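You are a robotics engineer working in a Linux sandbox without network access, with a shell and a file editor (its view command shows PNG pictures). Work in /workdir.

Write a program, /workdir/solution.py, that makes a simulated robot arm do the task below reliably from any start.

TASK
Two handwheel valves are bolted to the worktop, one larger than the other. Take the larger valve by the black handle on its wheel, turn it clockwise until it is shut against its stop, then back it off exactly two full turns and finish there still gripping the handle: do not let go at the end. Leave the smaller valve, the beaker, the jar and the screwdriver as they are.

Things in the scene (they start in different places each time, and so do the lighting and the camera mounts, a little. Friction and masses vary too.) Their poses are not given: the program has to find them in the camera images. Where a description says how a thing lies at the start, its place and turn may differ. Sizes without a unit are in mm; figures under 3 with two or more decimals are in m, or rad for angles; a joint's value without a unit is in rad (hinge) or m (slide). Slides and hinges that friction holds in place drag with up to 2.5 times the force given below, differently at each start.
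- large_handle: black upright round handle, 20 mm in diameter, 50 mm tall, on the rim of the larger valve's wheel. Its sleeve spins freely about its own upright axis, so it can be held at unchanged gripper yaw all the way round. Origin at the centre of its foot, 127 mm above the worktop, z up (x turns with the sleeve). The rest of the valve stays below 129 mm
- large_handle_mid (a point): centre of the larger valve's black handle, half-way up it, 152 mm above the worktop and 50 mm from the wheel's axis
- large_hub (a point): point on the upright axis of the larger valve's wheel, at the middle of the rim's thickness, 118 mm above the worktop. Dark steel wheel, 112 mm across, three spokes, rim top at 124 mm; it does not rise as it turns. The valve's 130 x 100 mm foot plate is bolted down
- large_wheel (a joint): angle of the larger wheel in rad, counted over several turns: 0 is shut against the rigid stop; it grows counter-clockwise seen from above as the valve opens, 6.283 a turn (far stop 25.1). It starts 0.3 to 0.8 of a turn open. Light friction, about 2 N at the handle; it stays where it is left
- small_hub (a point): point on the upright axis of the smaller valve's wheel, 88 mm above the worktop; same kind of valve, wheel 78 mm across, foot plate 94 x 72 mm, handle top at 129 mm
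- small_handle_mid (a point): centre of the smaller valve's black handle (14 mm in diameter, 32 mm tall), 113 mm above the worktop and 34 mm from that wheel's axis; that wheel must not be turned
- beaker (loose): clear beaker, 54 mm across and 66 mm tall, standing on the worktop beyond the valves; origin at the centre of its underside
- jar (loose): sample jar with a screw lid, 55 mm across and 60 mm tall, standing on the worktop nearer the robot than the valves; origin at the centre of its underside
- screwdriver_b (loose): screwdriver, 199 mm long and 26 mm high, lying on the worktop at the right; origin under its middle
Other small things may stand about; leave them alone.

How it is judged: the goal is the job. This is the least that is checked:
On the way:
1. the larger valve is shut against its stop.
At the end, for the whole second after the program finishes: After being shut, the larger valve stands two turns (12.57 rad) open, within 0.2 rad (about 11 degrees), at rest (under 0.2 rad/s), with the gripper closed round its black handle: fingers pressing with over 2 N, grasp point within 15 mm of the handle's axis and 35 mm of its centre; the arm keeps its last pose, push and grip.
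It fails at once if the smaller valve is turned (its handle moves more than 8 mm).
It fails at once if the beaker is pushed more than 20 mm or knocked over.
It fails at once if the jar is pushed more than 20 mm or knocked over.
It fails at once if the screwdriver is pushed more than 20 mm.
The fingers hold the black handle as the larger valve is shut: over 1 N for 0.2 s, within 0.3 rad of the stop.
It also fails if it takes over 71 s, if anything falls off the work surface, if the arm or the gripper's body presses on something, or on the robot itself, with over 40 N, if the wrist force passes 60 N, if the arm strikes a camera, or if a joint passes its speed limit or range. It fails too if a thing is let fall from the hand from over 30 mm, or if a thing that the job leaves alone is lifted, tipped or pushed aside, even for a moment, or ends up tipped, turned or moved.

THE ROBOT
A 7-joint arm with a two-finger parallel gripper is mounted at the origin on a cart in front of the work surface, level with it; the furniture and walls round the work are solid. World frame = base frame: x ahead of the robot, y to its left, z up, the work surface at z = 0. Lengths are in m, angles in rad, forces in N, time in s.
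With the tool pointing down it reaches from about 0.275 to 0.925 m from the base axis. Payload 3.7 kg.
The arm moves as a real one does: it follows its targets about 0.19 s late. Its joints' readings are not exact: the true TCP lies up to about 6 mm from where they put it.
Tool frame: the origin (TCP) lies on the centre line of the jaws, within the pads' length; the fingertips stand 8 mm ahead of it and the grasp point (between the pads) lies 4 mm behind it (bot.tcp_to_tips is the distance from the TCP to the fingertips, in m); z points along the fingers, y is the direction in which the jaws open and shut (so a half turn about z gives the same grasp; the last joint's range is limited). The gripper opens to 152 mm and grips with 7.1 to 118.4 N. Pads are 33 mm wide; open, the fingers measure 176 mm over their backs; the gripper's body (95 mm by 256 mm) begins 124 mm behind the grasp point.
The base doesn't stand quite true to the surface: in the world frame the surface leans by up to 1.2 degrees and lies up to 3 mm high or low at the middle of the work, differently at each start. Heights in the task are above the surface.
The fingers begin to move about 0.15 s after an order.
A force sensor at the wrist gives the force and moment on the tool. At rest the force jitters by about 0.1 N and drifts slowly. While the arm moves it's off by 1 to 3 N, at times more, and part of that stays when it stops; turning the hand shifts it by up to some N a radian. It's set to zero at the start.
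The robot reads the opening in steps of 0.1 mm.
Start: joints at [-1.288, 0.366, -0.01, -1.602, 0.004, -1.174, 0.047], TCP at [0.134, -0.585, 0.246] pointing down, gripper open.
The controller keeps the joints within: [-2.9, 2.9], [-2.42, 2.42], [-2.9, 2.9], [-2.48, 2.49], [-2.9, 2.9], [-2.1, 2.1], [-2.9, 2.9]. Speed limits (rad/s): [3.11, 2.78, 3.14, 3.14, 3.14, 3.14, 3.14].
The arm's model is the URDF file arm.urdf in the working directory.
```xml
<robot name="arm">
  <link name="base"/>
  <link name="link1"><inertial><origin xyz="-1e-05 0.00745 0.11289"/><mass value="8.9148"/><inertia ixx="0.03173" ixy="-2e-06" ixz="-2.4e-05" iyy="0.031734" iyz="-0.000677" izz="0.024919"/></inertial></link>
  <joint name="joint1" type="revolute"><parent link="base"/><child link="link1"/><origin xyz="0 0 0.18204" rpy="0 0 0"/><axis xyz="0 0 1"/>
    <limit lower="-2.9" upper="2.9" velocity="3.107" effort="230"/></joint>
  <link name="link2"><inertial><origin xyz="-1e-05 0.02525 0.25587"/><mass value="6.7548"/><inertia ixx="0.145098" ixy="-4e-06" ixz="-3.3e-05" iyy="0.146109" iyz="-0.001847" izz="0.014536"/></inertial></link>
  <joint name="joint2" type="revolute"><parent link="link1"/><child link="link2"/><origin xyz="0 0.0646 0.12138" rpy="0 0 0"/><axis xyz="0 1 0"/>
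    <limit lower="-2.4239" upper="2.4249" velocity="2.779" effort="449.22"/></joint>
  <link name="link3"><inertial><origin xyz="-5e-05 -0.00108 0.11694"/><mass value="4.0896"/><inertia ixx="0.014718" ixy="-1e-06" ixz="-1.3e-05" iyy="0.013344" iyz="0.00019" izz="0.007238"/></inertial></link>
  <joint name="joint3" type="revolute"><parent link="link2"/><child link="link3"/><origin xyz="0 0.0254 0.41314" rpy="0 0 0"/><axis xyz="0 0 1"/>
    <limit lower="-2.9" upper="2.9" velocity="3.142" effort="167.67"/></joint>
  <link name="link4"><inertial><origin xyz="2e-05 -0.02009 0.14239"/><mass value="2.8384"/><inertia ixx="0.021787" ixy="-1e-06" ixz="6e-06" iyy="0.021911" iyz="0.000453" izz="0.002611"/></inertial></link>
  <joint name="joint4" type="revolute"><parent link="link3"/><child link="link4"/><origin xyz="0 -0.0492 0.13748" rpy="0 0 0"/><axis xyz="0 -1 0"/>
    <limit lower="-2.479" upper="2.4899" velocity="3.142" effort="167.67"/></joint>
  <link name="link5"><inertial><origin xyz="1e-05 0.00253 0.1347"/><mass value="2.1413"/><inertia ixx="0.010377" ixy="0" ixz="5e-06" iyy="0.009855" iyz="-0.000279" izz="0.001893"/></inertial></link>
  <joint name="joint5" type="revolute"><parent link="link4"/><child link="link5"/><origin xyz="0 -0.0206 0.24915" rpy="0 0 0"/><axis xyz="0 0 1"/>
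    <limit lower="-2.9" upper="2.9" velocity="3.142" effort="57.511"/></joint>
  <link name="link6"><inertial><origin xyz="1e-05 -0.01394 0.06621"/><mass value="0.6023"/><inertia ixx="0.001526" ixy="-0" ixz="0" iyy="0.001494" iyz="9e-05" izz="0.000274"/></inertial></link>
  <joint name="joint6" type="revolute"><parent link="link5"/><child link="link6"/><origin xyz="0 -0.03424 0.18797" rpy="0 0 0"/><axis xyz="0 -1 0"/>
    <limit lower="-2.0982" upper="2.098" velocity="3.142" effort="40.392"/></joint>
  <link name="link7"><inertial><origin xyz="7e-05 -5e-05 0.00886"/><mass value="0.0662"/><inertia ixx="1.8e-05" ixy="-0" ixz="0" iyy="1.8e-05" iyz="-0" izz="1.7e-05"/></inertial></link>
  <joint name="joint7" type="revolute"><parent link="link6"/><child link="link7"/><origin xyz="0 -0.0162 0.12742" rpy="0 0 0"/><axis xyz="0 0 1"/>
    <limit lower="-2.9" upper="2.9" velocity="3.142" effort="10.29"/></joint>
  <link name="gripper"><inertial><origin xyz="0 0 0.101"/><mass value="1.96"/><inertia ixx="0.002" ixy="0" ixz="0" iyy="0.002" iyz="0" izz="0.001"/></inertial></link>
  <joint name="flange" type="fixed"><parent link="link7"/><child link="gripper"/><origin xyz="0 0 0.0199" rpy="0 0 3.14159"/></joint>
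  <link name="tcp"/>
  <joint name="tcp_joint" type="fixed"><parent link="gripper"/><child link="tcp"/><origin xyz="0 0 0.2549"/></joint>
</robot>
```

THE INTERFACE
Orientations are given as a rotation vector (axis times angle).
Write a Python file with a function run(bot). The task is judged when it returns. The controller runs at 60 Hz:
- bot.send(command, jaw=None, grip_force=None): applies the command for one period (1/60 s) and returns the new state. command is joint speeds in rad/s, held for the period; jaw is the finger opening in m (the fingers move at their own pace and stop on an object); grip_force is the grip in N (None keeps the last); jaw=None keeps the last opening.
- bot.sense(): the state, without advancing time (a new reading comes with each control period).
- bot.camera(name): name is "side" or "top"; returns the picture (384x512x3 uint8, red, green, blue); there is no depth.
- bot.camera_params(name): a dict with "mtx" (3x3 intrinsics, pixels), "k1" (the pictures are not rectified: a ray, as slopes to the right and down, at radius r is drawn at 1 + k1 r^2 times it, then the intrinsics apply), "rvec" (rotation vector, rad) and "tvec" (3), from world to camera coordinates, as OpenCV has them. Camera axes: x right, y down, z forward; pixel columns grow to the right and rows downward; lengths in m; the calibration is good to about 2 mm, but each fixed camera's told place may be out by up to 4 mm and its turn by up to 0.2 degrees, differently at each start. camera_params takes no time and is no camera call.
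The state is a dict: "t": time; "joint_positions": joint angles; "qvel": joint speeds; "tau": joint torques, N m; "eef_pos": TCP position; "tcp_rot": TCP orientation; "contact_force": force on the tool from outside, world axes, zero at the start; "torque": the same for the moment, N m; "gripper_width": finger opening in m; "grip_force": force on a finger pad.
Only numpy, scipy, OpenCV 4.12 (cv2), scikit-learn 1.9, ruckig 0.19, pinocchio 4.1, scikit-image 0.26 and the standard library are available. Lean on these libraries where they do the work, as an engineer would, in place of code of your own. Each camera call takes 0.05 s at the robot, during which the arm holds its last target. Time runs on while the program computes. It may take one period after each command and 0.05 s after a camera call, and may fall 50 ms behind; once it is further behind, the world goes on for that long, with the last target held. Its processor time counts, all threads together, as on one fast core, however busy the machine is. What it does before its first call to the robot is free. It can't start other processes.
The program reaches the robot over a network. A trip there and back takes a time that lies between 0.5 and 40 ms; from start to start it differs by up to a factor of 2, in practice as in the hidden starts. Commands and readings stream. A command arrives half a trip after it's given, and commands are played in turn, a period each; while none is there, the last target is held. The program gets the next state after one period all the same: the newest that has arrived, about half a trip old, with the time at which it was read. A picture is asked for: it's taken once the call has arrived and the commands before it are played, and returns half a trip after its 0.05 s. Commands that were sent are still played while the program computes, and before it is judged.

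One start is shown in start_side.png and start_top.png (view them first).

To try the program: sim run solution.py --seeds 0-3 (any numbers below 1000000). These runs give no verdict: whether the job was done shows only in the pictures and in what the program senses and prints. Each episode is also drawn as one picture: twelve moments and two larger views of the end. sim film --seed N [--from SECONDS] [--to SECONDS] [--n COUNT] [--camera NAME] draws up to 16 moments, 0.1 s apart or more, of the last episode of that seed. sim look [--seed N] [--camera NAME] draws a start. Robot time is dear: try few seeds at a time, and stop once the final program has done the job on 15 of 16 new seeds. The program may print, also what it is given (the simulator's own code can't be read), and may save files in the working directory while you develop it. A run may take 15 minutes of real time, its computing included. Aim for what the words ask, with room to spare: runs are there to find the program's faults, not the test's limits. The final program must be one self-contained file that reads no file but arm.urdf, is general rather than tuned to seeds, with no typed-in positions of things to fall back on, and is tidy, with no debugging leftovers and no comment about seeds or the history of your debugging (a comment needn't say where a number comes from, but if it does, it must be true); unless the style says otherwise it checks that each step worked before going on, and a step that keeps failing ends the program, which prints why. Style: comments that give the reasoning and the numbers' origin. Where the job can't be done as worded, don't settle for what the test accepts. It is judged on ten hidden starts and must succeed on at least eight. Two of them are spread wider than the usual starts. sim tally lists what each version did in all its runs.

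View /workdir/start_side.png

View /workdir/start_top.png

```bash
cd /workdir; ls -la; sim --help; sim run --help; sim look --help; sim film --help; nproc; python3 -c "import matplotlib; print('mpl')"
```

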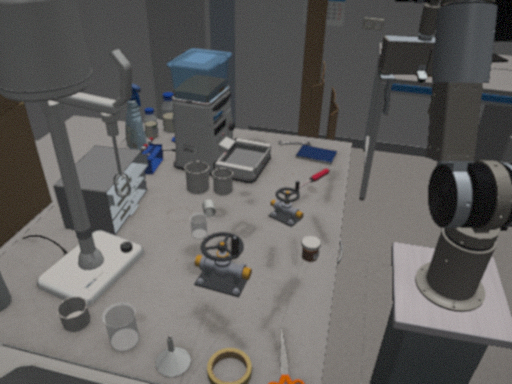

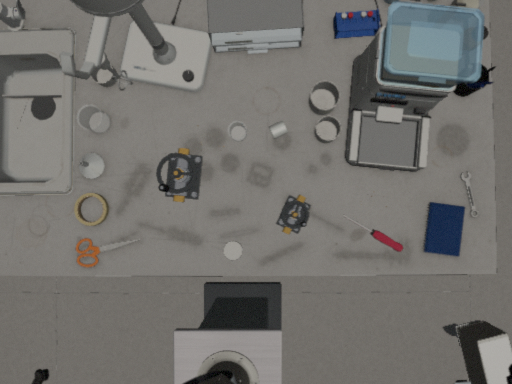

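```text
total 616
drwxr-xr-x  3 agent agent   4096 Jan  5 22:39 .
drwxr-xr-x 23 root  root    4096 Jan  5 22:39 ..
-rw-r--r--  1 agent agent   3485 Jan  1  1970 arm.urdf
drwxr-xr-x  2 agent agent   4096 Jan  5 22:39 pics
-rw-r--r--  1 agent agent 334109 Jan  1  1970 start_side.png
-rw-r--r--  1 agent agent 276148 Jan  1  1970 start_top.png
usage: sim [-h] {run,look,film,tally} ...

positional arguments:
  {run,look,film,tally}

options:
  -h, --help            show this help message and exit
usage: sim run [-h] [--seeds SEEDS] [--film] program

positional arguments:
  program

options:
  -h, --help     show this help message and exit
  --seeds SEEDS
  --film
usage: sim look [-h] [--seed SEED] [--camera CAMERA]

options:
  -h, --help       show this help message and exit
  --seed SEED
  --camera CAMERA
usage: sim film [-h] [--seed SEED] [--from START] [--to STOP] [--n N]
                [--camera CAMERA]

options:
  -h, --help       show this help message and exit
  --seed SEED
  --from START
  --to STOP
  --n N
  --camera CAMERA
4
Traceback (most recent call last):
  File "<string>", line 1, in <module>
    import matplotlib; print('mpl')
    ^^^^^^^^^^^^^^^^^
ModuleNotFoundError: No module named 'matplotlib'
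```

```bash
cd /workdir; for s in 0 1 2; do sim look --seed $s; done; sim look --seed 3 --camera top; ls -la pics; sim tally
```

```text
picture: /workdir/pics/look_1.png
picture: /workdir/pics/look_2.png
picture: /workdir/pics/look_3.png
picture: /workdir/pics/look_4.png
total 1244
drwxr-xr-x 2 agent agent   4096 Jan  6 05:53 .
drwxr-xr-x 3 agent agent   4096 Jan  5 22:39 ..
-rw-r--r-- 1 agent agent 329167 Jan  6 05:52 look_1.png
-rw-r--r-- 1 agent agent 329566 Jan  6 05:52 look_2.png
-rw-r--r-- 1 agent agent 327673 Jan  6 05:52 look_3.png
-rw-r--r-- 1 agent agent 273840 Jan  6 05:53 look_4.png
no runs yet
```

```bash
cd /workdir; python3 -c "
import cv2,numpy as np
i=[cv2.imread(f'pics/look_{k}.png') for k in (1,2,3,4)];print([a.shape for a in i])
cv2.imwrite('m.png',np.vstack([np.hstack(i[:2]),np.hstack(i[2:])]))"
```

View /workdir/m.png

```text
[(384, 512, 3), (384, 512, 3), (384, 512, 3), (384, 512, 3)]
```

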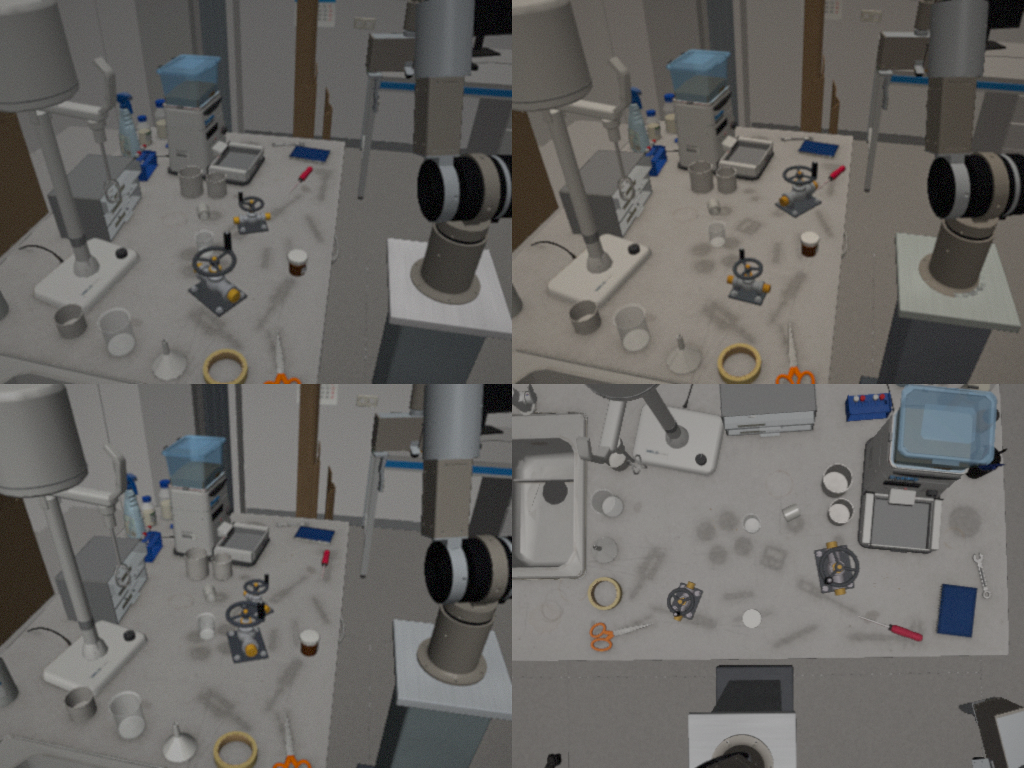

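```bash
cd /workdir; mkdir -p data; cat > grab.py <<'E'
import numpy as np, pickle, os, time
def run(bot):
    d={'s':bot.sense()}
    for n in ('top','side'):
        d[n]=[bot.camera(n) for _ in range(3)]; d[n+'_p']=bot.camera_params(n)
    f='data/%d.pkl'%(abs(int(d['top_p']['tvec'][0]*1e9)))
    pickle.dump(d,open(f,'wb')); print(f, bot.tcp_to_tips, [a for a in dir(bot) if a[0]!='_'])
E
time sim run grab.py --seeds 0-11; ls -ltr data; python3 -c "
import pickle,glob
d=pickle.load(open(glob.glob('data/*')[0],'rb'));print(d['s'],d['top_p'],d['side_p'])"
```

```text
seed 0: ran (1.67 s)
  peaks (forces smoothed over 0.04 s; joint_speed as a share of its limit): {'wrist_N': 0.04, 'joint_speed': 0.0}
  printed:
    data/94221599.pkl 0.008 ['MotionError', 'camera', 'camera_params', 'send', 'sense', 'tcp_to_tips']
seed 1: ran (1.65 s)
  peaks (forces smoothed over 0.04 s; joint_speed as a share of its limit): {'wrist_N': 0.07, 'joint_speed': 0.0}
  printed:
    data/102056723.pkl 0.008 ['MotionError', 'camera', 'camera_params', 'send', 'sense', 'tcp_to_tips']
seed 2: ran (1.67 s)
  peaks (forces smoothed over 0.04 s; joint_speed as a share of its limit): {'wrist_N': 0.07, 'joint_speed': 0.0}
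  printed:
    data/88161262.pkl 0.008 ['MotionError', 'camera', 'camera_params', 'send', 'sense', 'tcp_to_tips']
seed 3: ran (1.67 s)
  peaks (forces smoothed over 0.04 s; joint_speed as a share of its limit): {'wrist_N': 0.06, 'joint_speed': 0.0}
  printed:
    data/96343024.pkl 0.008 ['MotionError', 'camera', 'camera_params', 'send', 'sense', 'tcp_to_tips']
seed 4: ran (1.67 s)
  peaks (forces smoothed over 0.04 s; joint_speed as a share of its limit): {'wrist_N': 0.03, 'joint_speed': 0.0}
  printed:
    data/94568663.pkl 0.008 ['MotionError', 'camera', 'camera_params', 'send', 'sense', 'tcp_to_tips']
seed 5: ran (1.69 s)
  peaks (forces smoothed over 0.04 s; joint_speed as a share of its limit): {'wrist_N': 0.04, 'joint_speed': 0.0}
  printed:
    data/96612659.pkl 0.008 ['MotionError', 'camera', 'camera_params', 'send', 'sense', 'tcp_to_tips']
seed 6: ran (1.67 s)
  peaks (forces smoothed over 0.04 s; joint_speed as a share of its limit): {'wrist_N': 0.03, 'joint_speed': 0.0}
  printed:
    data/125635833.pkl 0.008 ['MotionError', 'camera', 'camera_params', 'send', 'sense', 'tcp_to_tips']
seed 7: ran (1.68 s)
  peaks (forces smoothed over 0.04 s; joint_speed as a share of its limit): {'wrist_N': 0.06, 'joint_speed': 0.0}
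  printed:
    data/123000654.pkl 0.008 ['MotionError', 'camera', 'camera_params', 'send', 'sense', 'tcp_to_tips']
seed 8: ran (1.68 s)
  peaks (forces smoothed over 0.04 s; joint_speed as a share of its limit): {'wrist_N': 0.03, 'joint_speed': 0.0}
  printed:
    data/101764797.pkl 0.008 ['MotionError', 'camera', 'camera_params', 'send', 'sense', 'tcp_to_tips']
seed 9: ran (1.66 s)
  peaks (forces smoothed over 0.04 s; joint_speed as a share of its limit): {'wrist_N': 0.02, 'joint_speed': 0.0}
  printed:
    data/95163433.pkl 0.008 ['MotionError', 'camera', 'camera_params', 'send', 'sense', 'tcp_to_tips']
seed 10: ran (1.65 s)
  peaks (forces smoothed over 0.04 s; joint_speed as a share of its limit): {'wrist_N': 0.03, 'joint_speed': 0.0}
  printed:
    data/111012240.pkl 0.008 ['MotionError', 'camera', 'camera_params', 'send', 'sense', 'tcp_to_tips']
seed 11: ran (1.67 s)
  peaks (forces smoothed over 0.04 s; joint_speed as a share of its limit): {'wrist_N': 0.1, 'joint_speed': 0.0}
  printed:
    data/107920886.pkl 0.008 ['MotionError', 'camera', 'camera_params', 'send', 'sense', 'tcp_to_tips']
12 run
total 41520
-rw-r--r-- 1 agent agent 3540529 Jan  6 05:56 96343024.pkl
-rw-r--r-- 1 agent agent 3540529 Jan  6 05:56 94221599.pkl
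-rw-r--r-- 1 agent agent 3540529 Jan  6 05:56 102056723.pkl
-rw-r--r-- 1 agent agent 3540529 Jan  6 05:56 88161262.pkl
-rw-r--r-- 1 agent agent 3540529 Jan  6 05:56 125635833.pkl
-rw-r--r-- 1 agent agent 3540529 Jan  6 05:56 94568663.pkl
-rw-r--r-- 1 agent agent 3540529 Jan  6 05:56 96612659.pkl
-rw-r--r-- 1 agent agent 3540529 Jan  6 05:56 123000654.pkl
-rw-r--r-- 1 agent agent 3540529 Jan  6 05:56 111012240.pkl
-rw-r--r-- 1 agent agent 3540529 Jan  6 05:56 95163433.pkl
-rw-r--r-- 1 agent agent 3540529 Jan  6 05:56 101764797.pkl
-rw-r--r-- 1 agent agent 3540529 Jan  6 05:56 107920886.pkl
{'t': 0.0, 'joint_positions': array([-1.28822087,  0.36684718, -0.01002025, -1.60258318,  0.00401808,
       -1.17370565,  0.0467987 ]), 'qvel': array([ 9.99547789e-05, -1.52627383e-03, -4.78132317e-04,  9.22744349e-04,
        5.98627896e-04, -7.13536484e-04,  5.29459193e-04]), 'tau': array([ 5.73567858e-01, -6.57724202e+01, -1.99560178e+00,  2.14692685e+01,
       -1.09352955e+00,  7.29555280e-02,  1.94213049e-03]), 'eef_pos': array([ 0.13369059, -0.58440353,  0.24576456]), 'tcp_rot': array([-2.45588272e+00,  1.95756876e+00,  1.83849110e-03]), 'contact_force': array([0., 0., 0.]), 'torque': array([0.00414106, 0.00150698, 0.00192065]), 'grip_force': 0.0, 'gripper_width': 0.15246} {'mtx': array([[486.53067282,   0.        , 261.16314015],
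       [  0.        , 486.53067282, 192.51278298],
       [  0.        ,   0.        ,   1.        ]]), 'k1': -0.05088620749618548, 'rvec': array([ 2.22847087, -2.1759544 ,  0.0231241 ]), 'tvec': array([-0.12563583,  0.54903232,  1.43480957])} {'mtx': array([[441.31840878,   0.        , 256.66724513],
       [  0.        , 441.31840878, 197.16012049],
       [  0.        ,   0.        ,   1.        ]]), 'k1': -0.05621842124756176, 'rvec': array([ 0.32067789, -2.70167137,  1.37678958]), 'tvec': array([0.51768732, 0.22229596, 1.21264289])}

real	0m19.310s
user	0m0.032s
sys	0m0.003s
```

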